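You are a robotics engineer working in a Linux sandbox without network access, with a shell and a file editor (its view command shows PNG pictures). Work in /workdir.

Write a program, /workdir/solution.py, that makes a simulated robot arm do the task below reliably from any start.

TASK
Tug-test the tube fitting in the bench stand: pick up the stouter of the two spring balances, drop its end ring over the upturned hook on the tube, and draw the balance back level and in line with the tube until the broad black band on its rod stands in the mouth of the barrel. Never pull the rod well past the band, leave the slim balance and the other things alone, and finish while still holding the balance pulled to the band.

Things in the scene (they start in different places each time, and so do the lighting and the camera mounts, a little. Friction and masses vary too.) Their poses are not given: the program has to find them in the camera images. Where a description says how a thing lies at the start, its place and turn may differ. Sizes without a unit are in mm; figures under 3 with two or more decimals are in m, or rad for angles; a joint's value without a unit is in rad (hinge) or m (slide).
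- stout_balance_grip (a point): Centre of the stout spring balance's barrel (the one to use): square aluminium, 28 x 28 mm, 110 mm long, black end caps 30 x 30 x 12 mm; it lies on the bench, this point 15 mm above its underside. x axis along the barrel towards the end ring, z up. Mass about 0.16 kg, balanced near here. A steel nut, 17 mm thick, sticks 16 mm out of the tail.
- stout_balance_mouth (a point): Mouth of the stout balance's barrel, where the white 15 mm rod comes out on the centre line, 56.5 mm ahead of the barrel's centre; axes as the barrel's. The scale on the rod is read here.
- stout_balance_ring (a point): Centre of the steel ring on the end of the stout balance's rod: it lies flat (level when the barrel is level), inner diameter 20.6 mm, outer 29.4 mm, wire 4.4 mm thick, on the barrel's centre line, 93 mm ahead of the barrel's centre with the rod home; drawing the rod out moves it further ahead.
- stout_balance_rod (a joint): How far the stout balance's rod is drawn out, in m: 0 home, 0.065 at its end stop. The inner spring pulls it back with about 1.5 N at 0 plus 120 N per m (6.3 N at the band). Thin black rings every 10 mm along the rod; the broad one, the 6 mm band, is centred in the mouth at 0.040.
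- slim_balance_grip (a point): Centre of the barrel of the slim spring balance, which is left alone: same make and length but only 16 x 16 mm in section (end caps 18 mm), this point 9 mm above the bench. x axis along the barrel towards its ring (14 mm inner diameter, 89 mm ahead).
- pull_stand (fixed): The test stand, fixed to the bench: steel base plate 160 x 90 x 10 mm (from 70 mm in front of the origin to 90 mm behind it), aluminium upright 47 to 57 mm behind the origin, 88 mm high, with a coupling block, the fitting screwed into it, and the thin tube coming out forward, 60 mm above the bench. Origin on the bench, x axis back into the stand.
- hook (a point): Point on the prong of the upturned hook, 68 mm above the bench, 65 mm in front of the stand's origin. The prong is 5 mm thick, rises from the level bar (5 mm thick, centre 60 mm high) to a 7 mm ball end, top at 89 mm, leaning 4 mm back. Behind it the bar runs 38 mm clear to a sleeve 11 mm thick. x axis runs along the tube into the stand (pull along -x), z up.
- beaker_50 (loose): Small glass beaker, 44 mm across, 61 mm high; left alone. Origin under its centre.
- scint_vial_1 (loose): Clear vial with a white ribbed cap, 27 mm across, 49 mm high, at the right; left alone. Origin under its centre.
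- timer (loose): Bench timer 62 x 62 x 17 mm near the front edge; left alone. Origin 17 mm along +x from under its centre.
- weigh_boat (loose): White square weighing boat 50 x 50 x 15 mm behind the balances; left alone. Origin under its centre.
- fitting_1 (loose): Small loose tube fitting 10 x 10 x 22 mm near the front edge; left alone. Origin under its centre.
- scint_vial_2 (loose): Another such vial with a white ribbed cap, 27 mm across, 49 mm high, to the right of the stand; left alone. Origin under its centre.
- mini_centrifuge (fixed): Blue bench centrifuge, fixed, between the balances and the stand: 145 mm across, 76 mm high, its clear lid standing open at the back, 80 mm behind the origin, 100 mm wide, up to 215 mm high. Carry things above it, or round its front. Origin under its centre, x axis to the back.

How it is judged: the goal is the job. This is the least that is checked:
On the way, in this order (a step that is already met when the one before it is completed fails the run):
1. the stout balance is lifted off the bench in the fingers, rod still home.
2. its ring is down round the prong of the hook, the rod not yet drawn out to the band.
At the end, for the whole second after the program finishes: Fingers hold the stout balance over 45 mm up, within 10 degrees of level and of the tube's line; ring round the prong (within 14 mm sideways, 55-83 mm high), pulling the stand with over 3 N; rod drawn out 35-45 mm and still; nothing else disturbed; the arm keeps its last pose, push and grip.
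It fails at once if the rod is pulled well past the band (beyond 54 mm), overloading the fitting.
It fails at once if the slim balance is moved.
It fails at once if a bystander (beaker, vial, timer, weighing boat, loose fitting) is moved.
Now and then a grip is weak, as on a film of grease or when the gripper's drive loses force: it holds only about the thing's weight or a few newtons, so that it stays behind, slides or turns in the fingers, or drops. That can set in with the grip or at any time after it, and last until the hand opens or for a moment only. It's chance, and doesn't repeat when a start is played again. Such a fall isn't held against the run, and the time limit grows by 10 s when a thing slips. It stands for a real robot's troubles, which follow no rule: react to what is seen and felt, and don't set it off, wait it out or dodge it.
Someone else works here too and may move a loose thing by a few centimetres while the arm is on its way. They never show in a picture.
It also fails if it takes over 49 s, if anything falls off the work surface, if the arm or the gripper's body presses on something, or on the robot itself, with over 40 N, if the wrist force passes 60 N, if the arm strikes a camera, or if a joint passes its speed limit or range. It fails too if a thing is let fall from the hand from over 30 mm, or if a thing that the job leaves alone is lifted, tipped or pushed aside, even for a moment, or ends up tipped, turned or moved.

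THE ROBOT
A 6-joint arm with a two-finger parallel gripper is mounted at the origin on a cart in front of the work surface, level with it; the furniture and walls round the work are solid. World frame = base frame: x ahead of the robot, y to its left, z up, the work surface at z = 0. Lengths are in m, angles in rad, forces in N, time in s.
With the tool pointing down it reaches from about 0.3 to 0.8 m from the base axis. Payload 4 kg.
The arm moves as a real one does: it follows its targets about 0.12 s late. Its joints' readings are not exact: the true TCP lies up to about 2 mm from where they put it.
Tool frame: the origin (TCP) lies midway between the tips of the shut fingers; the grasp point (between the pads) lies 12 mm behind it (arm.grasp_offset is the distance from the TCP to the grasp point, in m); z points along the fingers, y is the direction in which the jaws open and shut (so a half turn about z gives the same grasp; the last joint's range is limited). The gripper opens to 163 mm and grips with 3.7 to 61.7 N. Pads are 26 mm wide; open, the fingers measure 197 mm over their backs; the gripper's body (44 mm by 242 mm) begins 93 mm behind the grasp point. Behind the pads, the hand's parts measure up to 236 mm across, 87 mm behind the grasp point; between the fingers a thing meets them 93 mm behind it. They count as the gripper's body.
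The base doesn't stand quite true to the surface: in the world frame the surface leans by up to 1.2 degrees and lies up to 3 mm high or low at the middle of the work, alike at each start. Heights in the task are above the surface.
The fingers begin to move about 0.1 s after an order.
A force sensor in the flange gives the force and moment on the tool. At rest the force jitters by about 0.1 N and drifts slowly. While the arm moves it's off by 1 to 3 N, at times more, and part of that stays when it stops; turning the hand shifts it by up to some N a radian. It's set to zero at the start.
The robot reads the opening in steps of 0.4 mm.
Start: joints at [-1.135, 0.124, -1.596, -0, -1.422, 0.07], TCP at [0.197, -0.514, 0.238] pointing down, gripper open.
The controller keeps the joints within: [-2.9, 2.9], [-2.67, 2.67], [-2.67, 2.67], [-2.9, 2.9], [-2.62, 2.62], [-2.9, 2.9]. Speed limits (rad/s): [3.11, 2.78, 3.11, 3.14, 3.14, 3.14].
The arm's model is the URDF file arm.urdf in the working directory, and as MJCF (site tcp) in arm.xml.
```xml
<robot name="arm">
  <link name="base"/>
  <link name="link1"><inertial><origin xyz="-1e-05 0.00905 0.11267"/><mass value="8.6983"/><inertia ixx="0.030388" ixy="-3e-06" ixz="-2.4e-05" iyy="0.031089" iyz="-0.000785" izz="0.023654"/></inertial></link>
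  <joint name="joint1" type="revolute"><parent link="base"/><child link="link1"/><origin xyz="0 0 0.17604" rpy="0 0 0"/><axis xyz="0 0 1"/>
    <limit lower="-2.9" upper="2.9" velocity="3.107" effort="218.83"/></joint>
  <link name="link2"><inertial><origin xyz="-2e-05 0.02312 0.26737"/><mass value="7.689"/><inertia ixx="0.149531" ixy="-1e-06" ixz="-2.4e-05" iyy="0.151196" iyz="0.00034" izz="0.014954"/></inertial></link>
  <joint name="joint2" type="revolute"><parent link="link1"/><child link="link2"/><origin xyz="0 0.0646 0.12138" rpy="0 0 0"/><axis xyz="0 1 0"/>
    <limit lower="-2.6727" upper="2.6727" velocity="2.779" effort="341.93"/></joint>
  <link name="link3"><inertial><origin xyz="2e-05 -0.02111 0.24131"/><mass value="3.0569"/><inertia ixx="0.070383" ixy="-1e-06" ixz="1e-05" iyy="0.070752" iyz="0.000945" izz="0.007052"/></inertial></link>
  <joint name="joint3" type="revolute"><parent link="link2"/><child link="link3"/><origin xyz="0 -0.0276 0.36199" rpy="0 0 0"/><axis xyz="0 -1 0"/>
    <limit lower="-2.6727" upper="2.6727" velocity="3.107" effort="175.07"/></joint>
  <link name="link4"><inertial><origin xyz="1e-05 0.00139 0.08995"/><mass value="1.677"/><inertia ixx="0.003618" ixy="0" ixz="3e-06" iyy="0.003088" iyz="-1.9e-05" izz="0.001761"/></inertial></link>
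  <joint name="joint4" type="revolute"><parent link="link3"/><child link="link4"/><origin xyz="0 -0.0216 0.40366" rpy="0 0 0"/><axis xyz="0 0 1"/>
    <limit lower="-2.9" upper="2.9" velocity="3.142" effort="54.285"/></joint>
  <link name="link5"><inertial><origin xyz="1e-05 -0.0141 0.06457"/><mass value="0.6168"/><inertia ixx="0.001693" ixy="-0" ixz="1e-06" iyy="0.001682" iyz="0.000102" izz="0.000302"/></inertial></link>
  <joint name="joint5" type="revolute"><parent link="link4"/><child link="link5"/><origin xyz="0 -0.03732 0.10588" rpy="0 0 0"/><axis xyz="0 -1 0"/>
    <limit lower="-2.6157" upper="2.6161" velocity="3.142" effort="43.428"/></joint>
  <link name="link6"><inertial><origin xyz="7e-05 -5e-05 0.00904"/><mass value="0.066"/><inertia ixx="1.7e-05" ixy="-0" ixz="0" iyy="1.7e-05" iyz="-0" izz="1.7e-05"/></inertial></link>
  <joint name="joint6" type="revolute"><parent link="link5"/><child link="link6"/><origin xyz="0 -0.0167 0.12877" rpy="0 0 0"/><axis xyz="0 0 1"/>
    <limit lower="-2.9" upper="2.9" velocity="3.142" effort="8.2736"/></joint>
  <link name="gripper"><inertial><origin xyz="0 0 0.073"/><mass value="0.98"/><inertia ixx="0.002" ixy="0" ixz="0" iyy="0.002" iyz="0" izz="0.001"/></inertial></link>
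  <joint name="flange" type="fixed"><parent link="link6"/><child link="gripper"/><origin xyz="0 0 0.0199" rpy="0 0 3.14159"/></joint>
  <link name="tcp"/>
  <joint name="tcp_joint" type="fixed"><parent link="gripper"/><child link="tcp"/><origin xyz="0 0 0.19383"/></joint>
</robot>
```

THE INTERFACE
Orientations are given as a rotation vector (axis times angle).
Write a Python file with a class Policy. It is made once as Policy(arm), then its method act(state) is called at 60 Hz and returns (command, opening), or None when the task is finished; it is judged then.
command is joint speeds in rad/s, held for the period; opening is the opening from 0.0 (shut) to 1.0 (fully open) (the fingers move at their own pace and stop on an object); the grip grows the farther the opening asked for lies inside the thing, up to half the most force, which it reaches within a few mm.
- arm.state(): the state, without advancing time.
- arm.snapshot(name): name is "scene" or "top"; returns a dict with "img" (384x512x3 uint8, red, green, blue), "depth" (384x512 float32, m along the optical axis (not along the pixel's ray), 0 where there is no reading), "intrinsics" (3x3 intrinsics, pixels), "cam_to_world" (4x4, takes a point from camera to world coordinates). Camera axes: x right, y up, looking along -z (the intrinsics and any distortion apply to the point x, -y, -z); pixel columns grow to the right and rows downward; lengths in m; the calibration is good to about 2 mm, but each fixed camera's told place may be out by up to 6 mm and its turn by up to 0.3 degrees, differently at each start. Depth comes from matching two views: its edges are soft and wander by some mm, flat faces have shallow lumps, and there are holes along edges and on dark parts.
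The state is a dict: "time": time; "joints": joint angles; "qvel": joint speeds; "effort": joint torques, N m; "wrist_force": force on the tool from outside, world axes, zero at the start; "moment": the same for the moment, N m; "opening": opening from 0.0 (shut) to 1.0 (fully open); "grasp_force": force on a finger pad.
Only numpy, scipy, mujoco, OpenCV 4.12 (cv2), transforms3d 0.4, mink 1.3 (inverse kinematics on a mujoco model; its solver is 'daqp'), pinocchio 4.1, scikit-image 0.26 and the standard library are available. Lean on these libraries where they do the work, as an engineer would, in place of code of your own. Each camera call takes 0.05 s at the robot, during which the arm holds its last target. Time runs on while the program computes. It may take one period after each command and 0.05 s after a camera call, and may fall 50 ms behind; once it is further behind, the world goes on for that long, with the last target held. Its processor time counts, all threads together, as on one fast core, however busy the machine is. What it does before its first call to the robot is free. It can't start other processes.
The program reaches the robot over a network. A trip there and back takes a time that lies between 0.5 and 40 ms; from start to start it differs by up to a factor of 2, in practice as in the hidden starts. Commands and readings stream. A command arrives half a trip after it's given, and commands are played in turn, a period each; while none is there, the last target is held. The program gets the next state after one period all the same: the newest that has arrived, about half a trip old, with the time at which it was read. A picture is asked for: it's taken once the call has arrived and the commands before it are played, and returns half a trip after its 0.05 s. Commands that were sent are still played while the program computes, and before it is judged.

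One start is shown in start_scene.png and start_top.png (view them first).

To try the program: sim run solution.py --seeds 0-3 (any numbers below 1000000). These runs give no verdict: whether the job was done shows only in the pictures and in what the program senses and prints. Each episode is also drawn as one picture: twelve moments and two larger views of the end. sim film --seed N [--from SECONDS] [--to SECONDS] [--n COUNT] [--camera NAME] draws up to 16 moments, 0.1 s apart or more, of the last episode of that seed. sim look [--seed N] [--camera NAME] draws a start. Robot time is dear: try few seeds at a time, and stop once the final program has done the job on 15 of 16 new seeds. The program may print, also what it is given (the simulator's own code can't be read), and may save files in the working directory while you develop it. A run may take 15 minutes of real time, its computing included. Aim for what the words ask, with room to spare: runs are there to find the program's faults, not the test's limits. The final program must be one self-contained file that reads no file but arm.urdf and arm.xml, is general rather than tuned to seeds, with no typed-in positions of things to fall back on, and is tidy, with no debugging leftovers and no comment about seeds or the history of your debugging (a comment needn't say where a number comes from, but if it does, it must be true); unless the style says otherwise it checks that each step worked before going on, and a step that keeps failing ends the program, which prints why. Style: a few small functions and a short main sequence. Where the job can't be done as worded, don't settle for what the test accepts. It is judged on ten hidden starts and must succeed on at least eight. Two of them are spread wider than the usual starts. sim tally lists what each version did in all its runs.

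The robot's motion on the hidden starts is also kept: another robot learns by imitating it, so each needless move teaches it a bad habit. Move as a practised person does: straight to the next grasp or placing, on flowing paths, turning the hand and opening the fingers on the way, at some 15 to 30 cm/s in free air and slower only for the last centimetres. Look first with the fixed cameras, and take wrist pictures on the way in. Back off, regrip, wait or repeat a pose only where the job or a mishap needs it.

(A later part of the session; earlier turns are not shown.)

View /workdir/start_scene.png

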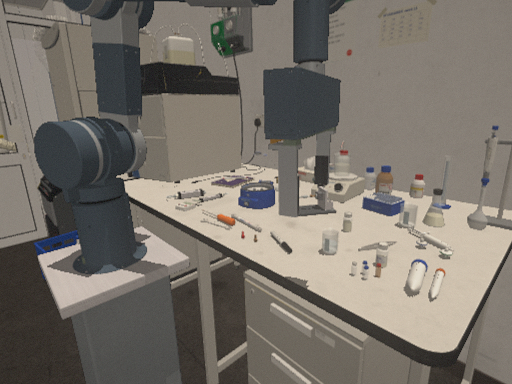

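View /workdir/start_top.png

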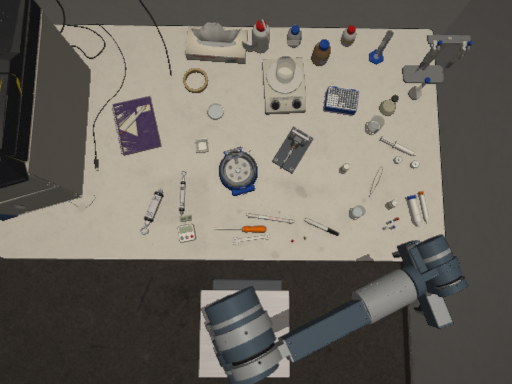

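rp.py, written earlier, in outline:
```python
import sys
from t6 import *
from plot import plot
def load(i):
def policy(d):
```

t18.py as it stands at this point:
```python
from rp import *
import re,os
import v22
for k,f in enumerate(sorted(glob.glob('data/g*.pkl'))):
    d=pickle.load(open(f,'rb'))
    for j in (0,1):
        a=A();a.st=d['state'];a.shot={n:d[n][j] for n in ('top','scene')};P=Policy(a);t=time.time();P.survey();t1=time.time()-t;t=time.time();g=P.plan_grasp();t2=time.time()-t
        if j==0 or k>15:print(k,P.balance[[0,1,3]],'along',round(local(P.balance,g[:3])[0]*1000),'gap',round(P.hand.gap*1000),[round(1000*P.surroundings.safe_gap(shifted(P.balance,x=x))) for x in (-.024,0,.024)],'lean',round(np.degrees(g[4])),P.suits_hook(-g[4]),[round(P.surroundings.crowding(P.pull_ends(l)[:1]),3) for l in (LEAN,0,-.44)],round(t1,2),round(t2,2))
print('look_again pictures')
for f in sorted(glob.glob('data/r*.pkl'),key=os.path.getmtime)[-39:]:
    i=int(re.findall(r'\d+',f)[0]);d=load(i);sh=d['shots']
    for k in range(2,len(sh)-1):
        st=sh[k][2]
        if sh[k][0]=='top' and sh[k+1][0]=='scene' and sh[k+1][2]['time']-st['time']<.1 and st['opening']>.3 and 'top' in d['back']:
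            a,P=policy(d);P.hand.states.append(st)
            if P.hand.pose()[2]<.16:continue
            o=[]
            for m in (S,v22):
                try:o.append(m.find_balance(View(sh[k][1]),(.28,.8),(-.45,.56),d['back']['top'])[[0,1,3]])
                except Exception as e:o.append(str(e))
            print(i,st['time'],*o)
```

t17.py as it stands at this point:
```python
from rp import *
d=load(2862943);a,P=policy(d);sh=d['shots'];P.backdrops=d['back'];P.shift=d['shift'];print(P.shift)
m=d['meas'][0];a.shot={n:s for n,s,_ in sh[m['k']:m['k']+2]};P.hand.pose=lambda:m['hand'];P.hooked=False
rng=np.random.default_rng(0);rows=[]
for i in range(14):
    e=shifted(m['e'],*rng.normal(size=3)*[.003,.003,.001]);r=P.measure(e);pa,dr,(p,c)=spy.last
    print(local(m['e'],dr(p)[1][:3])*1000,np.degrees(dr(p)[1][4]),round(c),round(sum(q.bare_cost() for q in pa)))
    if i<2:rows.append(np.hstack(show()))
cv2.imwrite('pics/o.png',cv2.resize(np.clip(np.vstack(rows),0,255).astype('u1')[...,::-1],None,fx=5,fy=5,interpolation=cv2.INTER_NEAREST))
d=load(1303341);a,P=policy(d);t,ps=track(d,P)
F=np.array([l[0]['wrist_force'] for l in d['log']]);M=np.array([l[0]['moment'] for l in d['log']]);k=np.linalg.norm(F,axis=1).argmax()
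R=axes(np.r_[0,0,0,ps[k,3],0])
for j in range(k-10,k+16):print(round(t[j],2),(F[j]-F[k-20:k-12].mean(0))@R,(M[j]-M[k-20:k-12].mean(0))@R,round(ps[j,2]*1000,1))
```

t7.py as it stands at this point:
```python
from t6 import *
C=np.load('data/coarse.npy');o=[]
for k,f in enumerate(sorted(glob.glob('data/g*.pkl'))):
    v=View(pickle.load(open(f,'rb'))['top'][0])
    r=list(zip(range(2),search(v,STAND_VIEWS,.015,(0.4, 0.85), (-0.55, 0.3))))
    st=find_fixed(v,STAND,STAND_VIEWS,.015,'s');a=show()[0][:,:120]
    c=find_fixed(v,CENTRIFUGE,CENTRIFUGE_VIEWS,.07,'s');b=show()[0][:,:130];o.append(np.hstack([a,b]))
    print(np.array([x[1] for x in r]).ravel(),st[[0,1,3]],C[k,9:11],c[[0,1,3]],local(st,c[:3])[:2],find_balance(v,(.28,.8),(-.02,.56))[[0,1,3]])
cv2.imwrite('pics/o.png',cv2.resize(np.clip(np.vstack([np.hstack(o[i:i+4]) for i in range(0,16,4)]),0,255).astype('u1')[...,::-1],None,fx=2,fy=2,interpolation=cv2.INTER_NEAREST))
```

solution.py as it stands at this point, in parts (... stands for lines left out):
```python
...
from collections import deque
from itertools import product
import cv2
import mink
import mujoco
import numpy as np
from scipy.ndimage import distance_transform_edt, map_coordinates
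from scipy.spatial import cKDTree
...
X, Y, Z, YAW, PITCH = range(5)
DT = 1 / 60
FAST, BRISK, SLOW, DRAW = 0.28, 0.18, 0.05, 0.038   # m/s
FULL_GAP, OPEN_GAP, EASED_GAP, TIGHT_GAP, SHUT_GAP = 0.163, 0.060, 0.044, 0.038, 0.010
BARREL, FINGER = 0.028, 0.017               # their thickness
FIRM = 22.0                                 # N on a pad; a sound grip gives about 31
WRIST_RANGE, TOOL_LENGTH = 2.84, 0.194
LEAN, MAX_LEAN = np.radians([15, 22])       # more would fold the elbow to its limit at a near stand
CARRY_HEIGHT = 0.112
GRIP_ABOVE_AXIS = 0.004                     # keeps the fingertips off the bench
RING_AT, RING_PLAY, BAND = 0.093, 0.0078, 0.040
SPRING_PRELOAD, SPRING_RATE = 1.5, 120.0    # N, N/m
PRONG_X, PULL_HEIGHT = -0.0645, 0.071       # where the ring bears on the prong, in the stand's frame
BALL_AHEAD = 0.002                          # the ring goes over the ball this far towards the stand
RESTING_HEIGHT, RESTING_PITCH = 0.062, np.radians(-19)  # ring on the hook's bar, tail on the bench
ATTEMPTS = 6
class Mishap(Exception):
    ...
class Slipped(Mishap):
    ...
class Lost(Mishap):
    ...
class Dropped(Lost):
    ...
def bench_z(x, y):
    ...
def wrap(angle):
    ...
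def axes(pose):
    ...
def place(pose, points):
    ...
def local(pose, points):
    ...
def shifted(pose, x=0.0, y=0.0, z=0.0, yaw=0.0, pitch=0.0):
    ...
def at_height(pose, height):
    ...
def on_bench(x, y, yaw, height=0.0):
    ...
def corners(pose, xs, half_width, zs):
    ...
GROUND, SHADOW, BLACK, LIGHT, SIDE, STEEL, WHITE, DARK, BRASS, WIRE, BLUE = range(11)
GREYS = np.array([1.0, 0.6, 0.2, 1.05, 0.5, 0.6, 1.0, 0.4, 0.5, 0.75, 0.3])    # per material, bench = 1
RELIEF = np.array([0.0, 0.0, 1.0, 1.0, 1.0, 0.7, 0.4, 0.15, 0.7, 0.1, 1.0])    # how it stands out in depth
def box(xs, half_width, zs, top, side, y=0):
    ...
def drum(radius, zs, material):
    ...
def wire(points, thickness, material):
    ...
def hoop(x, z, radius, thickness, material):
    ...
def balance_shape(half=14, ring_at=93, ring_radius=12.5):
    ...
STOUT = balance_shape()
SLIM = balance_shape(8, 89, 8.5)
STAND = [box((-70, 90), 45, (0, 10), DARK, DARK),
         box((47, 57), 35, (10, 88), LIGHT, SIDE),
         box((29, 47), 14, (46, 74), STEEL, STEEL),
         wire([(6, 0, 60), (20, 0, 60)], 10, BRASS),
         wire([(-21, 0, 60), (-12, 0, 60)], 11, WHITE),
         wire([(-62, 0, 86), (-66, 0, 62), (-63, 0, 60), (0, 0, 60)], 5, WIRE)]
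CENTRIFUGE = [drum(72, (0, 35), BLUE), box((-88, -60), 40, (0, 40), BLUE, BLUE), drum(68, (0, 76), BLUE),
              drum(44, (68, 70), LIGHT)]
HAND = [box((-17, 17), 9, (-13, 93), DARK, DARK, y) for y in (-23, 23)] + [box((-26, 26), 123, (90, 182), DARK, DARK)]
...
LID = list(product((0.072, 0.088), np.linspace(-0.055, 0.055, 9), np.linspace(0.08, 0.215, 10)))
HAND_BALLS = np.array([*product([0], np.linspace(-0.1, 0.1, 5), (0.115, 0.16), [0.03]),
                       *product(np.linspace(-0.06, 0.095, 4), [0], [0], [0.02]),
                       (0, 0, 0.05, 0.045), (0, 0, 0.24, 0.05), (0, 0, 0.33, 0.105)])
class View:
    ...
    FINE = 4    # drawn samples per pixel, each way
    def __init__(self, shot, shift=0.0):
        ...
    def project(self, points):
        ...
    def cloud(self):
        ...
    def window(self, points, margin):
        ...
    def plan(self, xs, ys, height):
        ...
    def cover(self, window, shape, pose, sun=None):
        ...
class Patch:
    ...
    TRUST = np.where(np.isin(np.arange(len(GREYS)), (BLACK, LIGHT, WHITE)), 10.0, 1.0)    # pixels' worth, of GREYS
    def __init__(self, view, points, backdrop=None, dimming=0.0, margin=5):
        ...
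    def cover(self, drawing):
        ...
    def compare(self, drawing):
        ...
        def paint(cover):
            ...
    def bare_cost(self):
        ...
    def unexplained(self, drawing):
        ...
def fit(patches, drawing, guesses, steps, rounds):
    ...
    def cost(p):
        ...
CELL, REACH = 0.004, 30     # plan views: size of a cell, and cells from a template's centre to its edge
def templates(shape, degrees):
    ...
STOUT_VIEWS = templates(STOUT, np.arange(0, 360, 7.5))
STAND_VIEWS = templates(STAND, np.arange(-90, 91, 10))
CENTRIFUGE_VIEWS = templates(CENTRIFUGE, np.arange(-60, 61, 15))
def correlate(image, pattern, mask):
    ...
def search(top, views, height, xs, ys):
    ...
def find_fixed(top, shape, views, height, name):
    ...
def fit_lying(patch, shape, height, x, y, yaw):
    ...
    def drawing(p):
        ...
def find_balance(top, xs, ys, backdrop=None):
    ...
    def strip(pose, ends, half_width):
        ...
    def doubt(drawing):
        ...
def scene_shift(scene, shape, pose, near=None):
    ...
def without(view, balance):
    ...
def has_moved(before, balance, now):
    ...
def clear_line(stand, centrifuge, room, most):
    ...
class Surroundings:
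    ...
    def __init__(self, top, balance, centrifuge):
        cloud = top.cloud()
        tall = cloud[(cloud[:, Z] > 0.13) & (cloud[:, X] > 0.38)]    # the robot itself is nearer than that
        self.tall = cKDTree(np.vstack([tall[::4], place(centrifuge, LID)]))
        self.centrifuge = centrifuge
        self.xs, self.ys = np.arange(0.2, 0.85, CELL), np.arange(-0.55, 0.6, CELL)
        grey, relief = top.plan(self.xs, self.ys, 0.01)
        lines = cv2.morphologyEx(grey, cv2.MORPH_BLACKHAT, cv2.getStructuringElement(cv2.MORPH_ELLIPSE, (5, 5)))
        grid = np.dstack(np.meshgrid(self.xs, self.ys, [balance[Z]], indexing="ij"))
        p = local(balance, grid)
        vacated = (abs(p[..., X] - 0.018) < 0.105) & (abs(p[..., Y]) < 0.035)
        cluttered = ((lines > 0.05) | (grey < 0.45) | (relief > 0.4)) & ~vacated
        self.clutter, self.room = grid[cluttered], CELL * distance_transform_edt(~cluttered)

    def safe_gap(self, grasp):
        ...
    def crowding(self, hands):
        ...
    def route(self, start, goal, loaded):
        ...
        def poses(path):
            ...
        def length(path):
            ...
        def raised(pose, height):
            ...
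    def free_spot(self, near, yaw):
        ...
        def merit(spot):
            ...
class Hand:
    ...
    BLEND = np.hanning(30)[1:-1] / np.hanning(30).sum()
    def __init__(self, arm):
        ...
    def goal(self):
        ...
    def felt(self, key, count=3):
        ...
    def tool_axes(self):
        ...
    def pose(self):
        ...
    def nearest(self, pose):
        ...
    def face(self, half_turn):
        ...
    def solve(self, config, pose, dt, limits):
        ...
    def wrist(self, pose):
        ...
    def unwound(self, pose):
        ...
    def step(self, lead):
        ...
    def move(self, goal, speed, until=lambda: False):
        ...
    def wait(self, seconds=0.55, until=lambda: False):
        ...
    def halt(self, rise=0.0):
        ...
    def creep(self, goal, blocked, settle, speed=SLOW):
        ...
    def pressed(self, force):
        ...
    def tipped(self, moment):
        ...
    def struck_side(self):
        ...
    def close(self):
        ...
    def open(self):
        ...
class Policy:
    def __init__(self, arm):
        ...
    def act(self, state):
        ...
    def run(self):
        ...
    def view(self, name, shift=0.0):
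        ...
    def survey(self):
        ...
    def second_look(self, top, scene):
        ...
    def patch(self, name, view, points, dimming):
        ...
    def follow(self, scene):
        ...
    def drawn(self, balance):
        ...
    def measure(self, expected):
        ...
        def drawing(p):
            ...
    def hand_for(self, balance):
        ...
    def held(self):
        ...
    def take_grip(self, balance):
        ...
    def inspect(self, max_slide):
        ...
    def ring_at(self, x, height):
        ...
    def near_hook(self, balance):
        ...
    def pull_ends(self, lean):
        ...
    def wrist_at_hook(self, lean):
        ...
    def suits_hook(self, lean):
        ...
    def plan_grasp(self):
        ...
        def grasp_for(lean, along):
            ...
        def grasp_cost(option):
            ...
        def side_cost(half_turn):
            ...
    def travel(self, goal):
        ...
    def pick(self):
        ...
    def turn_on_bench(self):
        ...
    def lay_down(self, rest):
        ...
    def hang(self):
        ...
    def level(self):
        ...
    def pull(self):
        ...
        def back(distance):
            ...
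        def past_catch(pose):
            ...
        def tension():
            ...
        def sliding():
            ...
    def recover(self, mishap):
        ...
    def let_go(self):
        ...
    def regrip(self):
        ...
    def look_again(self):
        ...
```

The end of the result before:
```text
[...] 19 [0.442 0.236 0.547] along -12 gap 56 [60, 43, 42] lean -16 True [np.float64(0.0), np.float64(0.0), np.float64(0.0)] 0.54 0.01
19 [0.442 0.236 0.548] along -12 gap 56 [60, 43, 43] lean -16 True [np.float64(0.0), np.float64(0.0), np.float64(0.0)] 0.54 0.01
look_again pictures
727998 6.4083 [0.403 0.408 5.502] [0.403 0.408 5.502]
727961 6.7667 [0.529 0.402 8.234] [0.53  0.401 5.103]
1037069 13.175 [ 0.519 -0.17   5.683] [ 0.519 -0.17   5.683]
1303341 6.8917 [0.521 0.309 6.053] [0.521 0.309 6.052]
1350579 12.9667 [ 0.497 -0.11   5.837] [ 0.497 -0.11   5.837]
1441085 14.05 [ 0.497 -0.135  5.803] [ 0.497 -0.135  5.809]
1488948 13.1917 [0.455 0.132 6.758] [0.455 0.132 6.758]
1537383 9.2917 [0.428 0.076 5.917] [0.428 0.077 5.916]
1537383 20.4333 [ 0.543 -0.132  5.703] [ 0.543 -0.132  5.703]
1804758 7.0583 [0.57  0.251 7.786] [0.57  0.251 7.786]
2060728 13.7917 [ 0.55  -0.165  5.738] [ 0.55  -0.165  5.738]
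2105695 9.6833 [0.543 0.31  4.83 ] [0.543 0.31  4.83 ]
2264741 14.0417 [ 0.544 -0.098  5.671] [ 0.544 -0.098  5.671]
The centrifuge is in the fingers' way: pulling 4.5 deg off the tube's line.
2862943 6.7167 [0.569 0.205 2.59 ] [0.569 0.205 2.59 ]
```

```bash
cd /workdir && cat > t19.py <<'E'
from rp import *
d=load(727961);sh=d['shots']
k=[k for k in range(2,len(sh)) if sh[k][0]=='top' and abs(sh[k][2]['time']-6.7667)<.01][0]
v=View(sh[k][1]);b=d['back']['top']
def strip(pose,ends,hw):
    patch=Patch(v,corners(pose,(-0.11,0.11),0.02,(-0.015,0.015)),b)
    patch.valid=patch.cover(([box(ends,hw,(-15,15),DARK,DARK)],pose))[:,DARK];return patch
x,y,yaw=next(search(v,STOUT_VIEWS,0.022,(.28,.8),(-.45,.56)));print(x,y,yaw)
patch=strip(on_bench(x,y,yaw,.015),(-115,115),24);o=[]
for t in (0,np.pi):
    dr=fit_lying(patch,STOUT,.015,x,y,yaw+t);o.append(show()[0]);print(dr[1:],[ (strip(dr[1],*a).unexplained(dr),strip(dr[1],*a).bare_cost()) for a in (((-72,72),24),((74,112),18))])
w=patch.window;Z_=np.zeros((75,170,3));im=b[w];Z_[:im.shape[0],:im.shape[1]]=im;o.append(Z_)
cv2.imwrite('pics/o.png',cv2.resize(np.clip(np.vstack(o),0,255).astype('u1')[...,::-1],None,fx=5,fy=5,interpolation=cv2.INTER_NEAREST))
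E
python t19.py
```

View /workdir/pics/o.png

```text
0.5280000000000004 0.4020000000000008 5.105088062083414
    cost [(462, 1108)]
(array([ 0.53 ,  0.401,  0.018,  5.102, -0.005]), array([-0.889,  0.464])) [(np.float64(0.3919886442600898), np.float64(887.9812352333863)), (np.float64(0.751841943538408), np.float64(90.06765423087788))]
    cost [(469, 1108)]
(array([0.529, 0.402, 0.018, 8.234, 0.005]), array([-0.98 ,  0.417])) [(np.float64(0.3709934193474605), np.float64(897.6587369779877)), (np.float64(0.3581770282472909), np.float64(52.05902948531616))]
```

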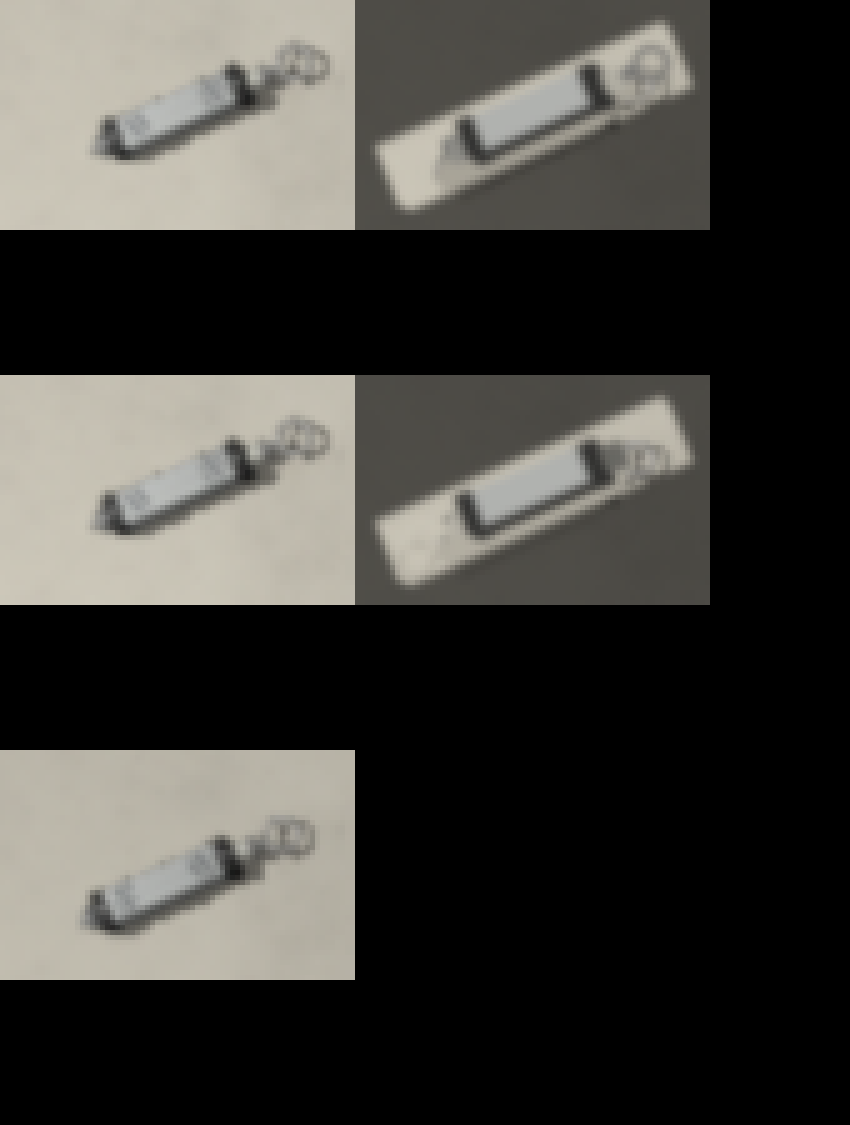

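```bash
cd /workdir && python - <<'E'
s=open('solution.py').read()
a="""        self.clutter, self.room ="""
assert s.count(a)==1
s=s.replace(a,"""        cluttered &= cv2.boxFilter(np.uint8(cluttered), -1, (9, 9), normalize=False) >= 8    # not mere specks
"""+a)
open('solution.py','w').write(s)
E
python t18.py | grep -E '^(0|8|16|17|19) '; sed -i 's/range(14)/range(40)/' t17.py; python t17.py | head -43 | awk '{print $1,$2,$3,$4}' | sort | sed -n '1,5p;38,44p'
cat solution.py rec.py > dev.py; sim run dev.py --seeds 207,215,211,8; sim tally | tail -1
```

```text
0 [0.439 0.252 6.19 ] along 0 gap 56 [60, 56, 56] lean -16 True [np.float64(0.0), np.float64(0.0), np.float64(0.0)] 0.43 0.01
8 [0.574 0.348 4.047] along -24 gap 44 [44, 40, 42] lean -14 False [np.float64(0.0), np.float64(0.0), np.float64(0.0)] 0.46 0.01
16 [0.648 0.158 2.967] along 24 gap 38 [47, 36, 37] lean 21 True [np.float64(0.0), np.float64(0.0), np.float64(0.0)] 0.42 0.01
16 [0.648 0.158 2.967] along 24 gap 38 [60, 38, 38] lean 26 True [np.float64(0.0), np.float64(0.0), np.float64(0.0)] 0.41 0.01
17 [0.626 0.186 1.85 ] along 24 gap 49 [44, 45, 49] lean -10 True [np.float64(0.0), np.float64(0.0), np.float64(0.0)] 0.41 0.01
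17 [0.629 0.186 1.848] along 24 gap 46 [42, 43, 46] lean -10 True [np.float64(0.0), np.float64(0.0), np.float64(0.0)] 0.42 0.01
19 [0.442 0.236 0.547] along -12 gap 56 [60, 43, 42] lean -16 True [np.float64(0.0), np.float64(0.0), np.float64(0.0)] 0.44 0.01
19 [0.442 0.236 0.548] along -12 gap 56 [60, 43, 43] lean -16 True [np.float64(0.0), np.float64(0.0), np.float64(0.0)] 0.46 0.01
[ 0.002 -0.001 0.003]
[-4.161 -5.075 0.431] -1.3096582940865433
[-4.172 -5.106 0.496] -1.2586608632632816
[-4.173 -5.171 0.398] -1.325360307511455
[-4.216 -5.229 0.448] -1.3314839944792236
[-5.324 -5.25 0.787] -1.2460288796448507
[-5.431 -5.054 0.427] -1.373841572834774
[-5.531 -5.172 0.769] -1.2433810715839662
[-5.579 -5.44 0.38 ]
cost [(230, 327), (34,
cost [(230, 327), (37,
seed 207: ran (13.14 s, 1.28 s of it while the program computed)
  peaks (forces smoothed over 0.04 s; joint_speed as a share of its limit): {'wrist_N': 6.58, 'joint_speed': 0.27}; upsets: ['stout_balance was moved 16 mm at 2.9 s']
  printed:
      t=0.0 id 3383530 bal [ 0.442  0.236  0.016  0.547 -0.016] stand [ 0.583 -0.148  0.003 -0.352 -0.016] lean -16 half 0.0 wrist 0.04 crowd 0.0
    The balance has been moved.
      t=3.8 id 3383530 bal [ 0.46   0.238  0.017  0.559 -0.016] stand [ 0.583 -0.148  0.003 -0.352 -0.016] lean -16 half 0.0 wrist -0.01 crowd 0.0
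      t=8.1 measure (array([ 3.5, -4.8, -0.1]), 'pitch', -0.6, 'ring', array([-59.5,  -3.9, 112.9]), 'drawn', -12.8)
      t=11.4 measure (array([-0.3, -0. ,  0.6]), 'pitch', 0.6, 'ring', array([-111.7,    0.2,   71.7]), 'drawn', 39.4)
    Holding the rod 39.4 mm out with 6.1 N.
seed 215: ran (40.03 s, 3.3 s of it while the program computed)
  peaks (forces smoothed over 0.04 s; joint_speed as a share of its limit): {'wrist_N': 27.58, 'joint_speed': 0.65}; upsets: ['stout_balance was moved 25 mm at 3.2 s']
  printed:
      t=0.0 id 3383537 bal [0.626 0.186 0.02  1.85  0.003] stand [ 0.651 -0.349  0.004 -0.227 -0.017] lean -10 half 0.0 wrist -1.64 crowd 0.0
    The balance has been moved.
      t=4.2 id 3383537 bal [0.609 0.207 0.019 1.848 0.003] stand [ 0.651 -0.349  0.004 -0.227 -0.017] lean -10 half 0.0 wrist -1.64 crowd 0.0
      t=9.3 measure (array([-4.7,  5.7, -0. ]), 'pitch', 0.1, 'ring', array([-67. ,   8.7, 114.1]), 'drawn', -5.3)
    Mishap: the ring came down on the prong's end.
      t=11.2 measure (array([ 1.9,  2.3, -1.4]), 'pitch', 0.5, 'ring', array([-59.8,   1.7, 111.8]), 'drawn', -12.5)
    Mishap: the ring came down on the prong's end.
      t=12.9 measure (array([ 6.5,  7.7, -3.2]), 'pitch', -1.0, 'ring', array([-55. ,   7.7, 112.2]), 'drawn', -17.3)
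      t=16.1 measure (array([-0.4,  0. , -1.6]), 'pitch', 1.1, 'ring', array([-102.7,   -0.1,   68. ]), 'drawn', 30.3)
      t=17.1 measure (array([0.1, 0. , 0. ]), 'pitch', 0.0, 'ring', array([-103.2,   -0.1,   68. ]), 'drawn', 30.9)
      t=18.1 measure (array([-0.2,  0. ,  0.1]), 'pitch', 0.0, 'ring', array([-104. ,    0.1,   68.1]), 'drawn', 31.7)
    Mishap: the rod stays 32 mm out with 0.9 N.
    Mishap: the fingers closed to 10 mm, not on the barrel.
      t=23.6 id 3383537 bal [ 0.49  -0.327  0.016  2.877  0.017] stand [ 0.651 -0.349  0.004 -0.227 -0.017] lean -14 half 3.141592653589793 wrist -0.22 crowd 0.0
    Mishap: the fingers came down on something.
      t=28.3 id 3383537 bal [ 0.488 -0.334  0.016  2.902  0.017] stand [ 0.651 -0.349  0.004 -0.227 -0.017] lean -14 half 3.141592653589793 wrist -0.24 crowd 0.0
      t=34.7 measure (array([-9.1, 14.2,  3.5]), 'pitch', 5.5, 'ring', array([-70. ,  14.6, 111.5]), 'drawn', -2.7)
      t=37.8 measure (array([-0.9, -0. ,  0.4]), 'pitch', -0.6, 'ring', array([-98.8,  -0.3,  73.2]), 'drawn', 26.5)
    Mishap: the ring did not catch the prong.
    Giving up: 6 attempts failed, the last because the ring did not catch the prong.
seed 211: ran (14.42 s, 1.27 s of it while the program computed)
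  peaks (forces smoothed over 0.04 s; joint_speed as a share of its limit): {'wrist_N': 6.78, 'joint_speed': 0.7}; upsets: ['stout_balance was moved 22 mm at 3.2 s']
  printed:
      t=0.0 id 3383552 bal [0.548 0.197 0.018 2.568 0.014] stand [ 0.667 -0.146  0.005 -0.327 -0.016] lean -14 half 0.0 wrist -2.35 crowd 0.0
    The balance has been moved.
      t=3.8 id 3383552 bal [0.57  0.206 0.019 2.497 0.013] stand [ 0.667 -0.146  0.005 -0.327 -0.016] lean -14 half 0.0 wrist -2.28 crowd 0.0
      t=9.4 measure (array([-2. , -1. , -0.6]), 'pitch', -0.9, 'ring', array([-65.1,  -3.2, 114.7]), 'drawn', -7.2)
      t=12.7 measure (array([0.5, 0. , 0. ]), 'pitch', 2.3, 'ring', array([-110.6,    0.5,   68.6]), 'drawn', 38.3)
    Holding the rod 38.3 mm out with 6.4 N.
seed 8: ran (14.35 s, 1.39 s of it while the program computed)
  peaks (forces smoothed over 0.04 s; joint_speed as a share of its limit): {'wrist_N': 6.46, 'joint_speed': 0.41}; upsets: ['stout_balance was moved 16 mm at 3.2 s']
  printed:
      t=0.0 id 3383755 bal [ 0.512  0.174  0.018  1.322 -0.006] stand [ 0.648 -0.163  0.004 -0.259 -0.017] lean 5 half 0.0 wrist -0.85 crowd 0.0
    The balance has been moved.
      t=3.7 id 3383755 bal [ 0.522  0.187  0.018  1.336 -0.006] stand [ 0.648 -0.163  0.004 -0.259 -0.017] lean 0 half 0.0 wrist -0.93 crowd 0.0
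      t=8.0 measure (array([ 1.6, -4. , -0.1]), 'pitch', -0.9, 'ring', array([-63. ,  -2.9, 131.4]), 'drawn', -11.0)
      t=11.6 measure (array([ 4.5, -0. , -0.5]), 'pitch', 1.2, 'ring', array([-109.4,    0.1,   69.3]), 'drawn', 37.1)
      t=12.7 measure (array([-0.5,  0. , -0.1]), 'pitch', 0.2, 'ring', array([-112.7,    0.1,   68.8]), 'drawn', 40.4)
    Holding the rod 40.4 mm out with 6.9 N.
seed 8 drawn, picture: /workdir/pics/film_83_8.png
seed 207 drawn, picture: /workdir/pics/film_83_207.png
seed 211 drawn, picture: /workdir/pics/film_83_211.png
seed 215 drawn, picture: /workdir/pics/film_83_215.png
4 run
The program as it stands hasn't run.
```

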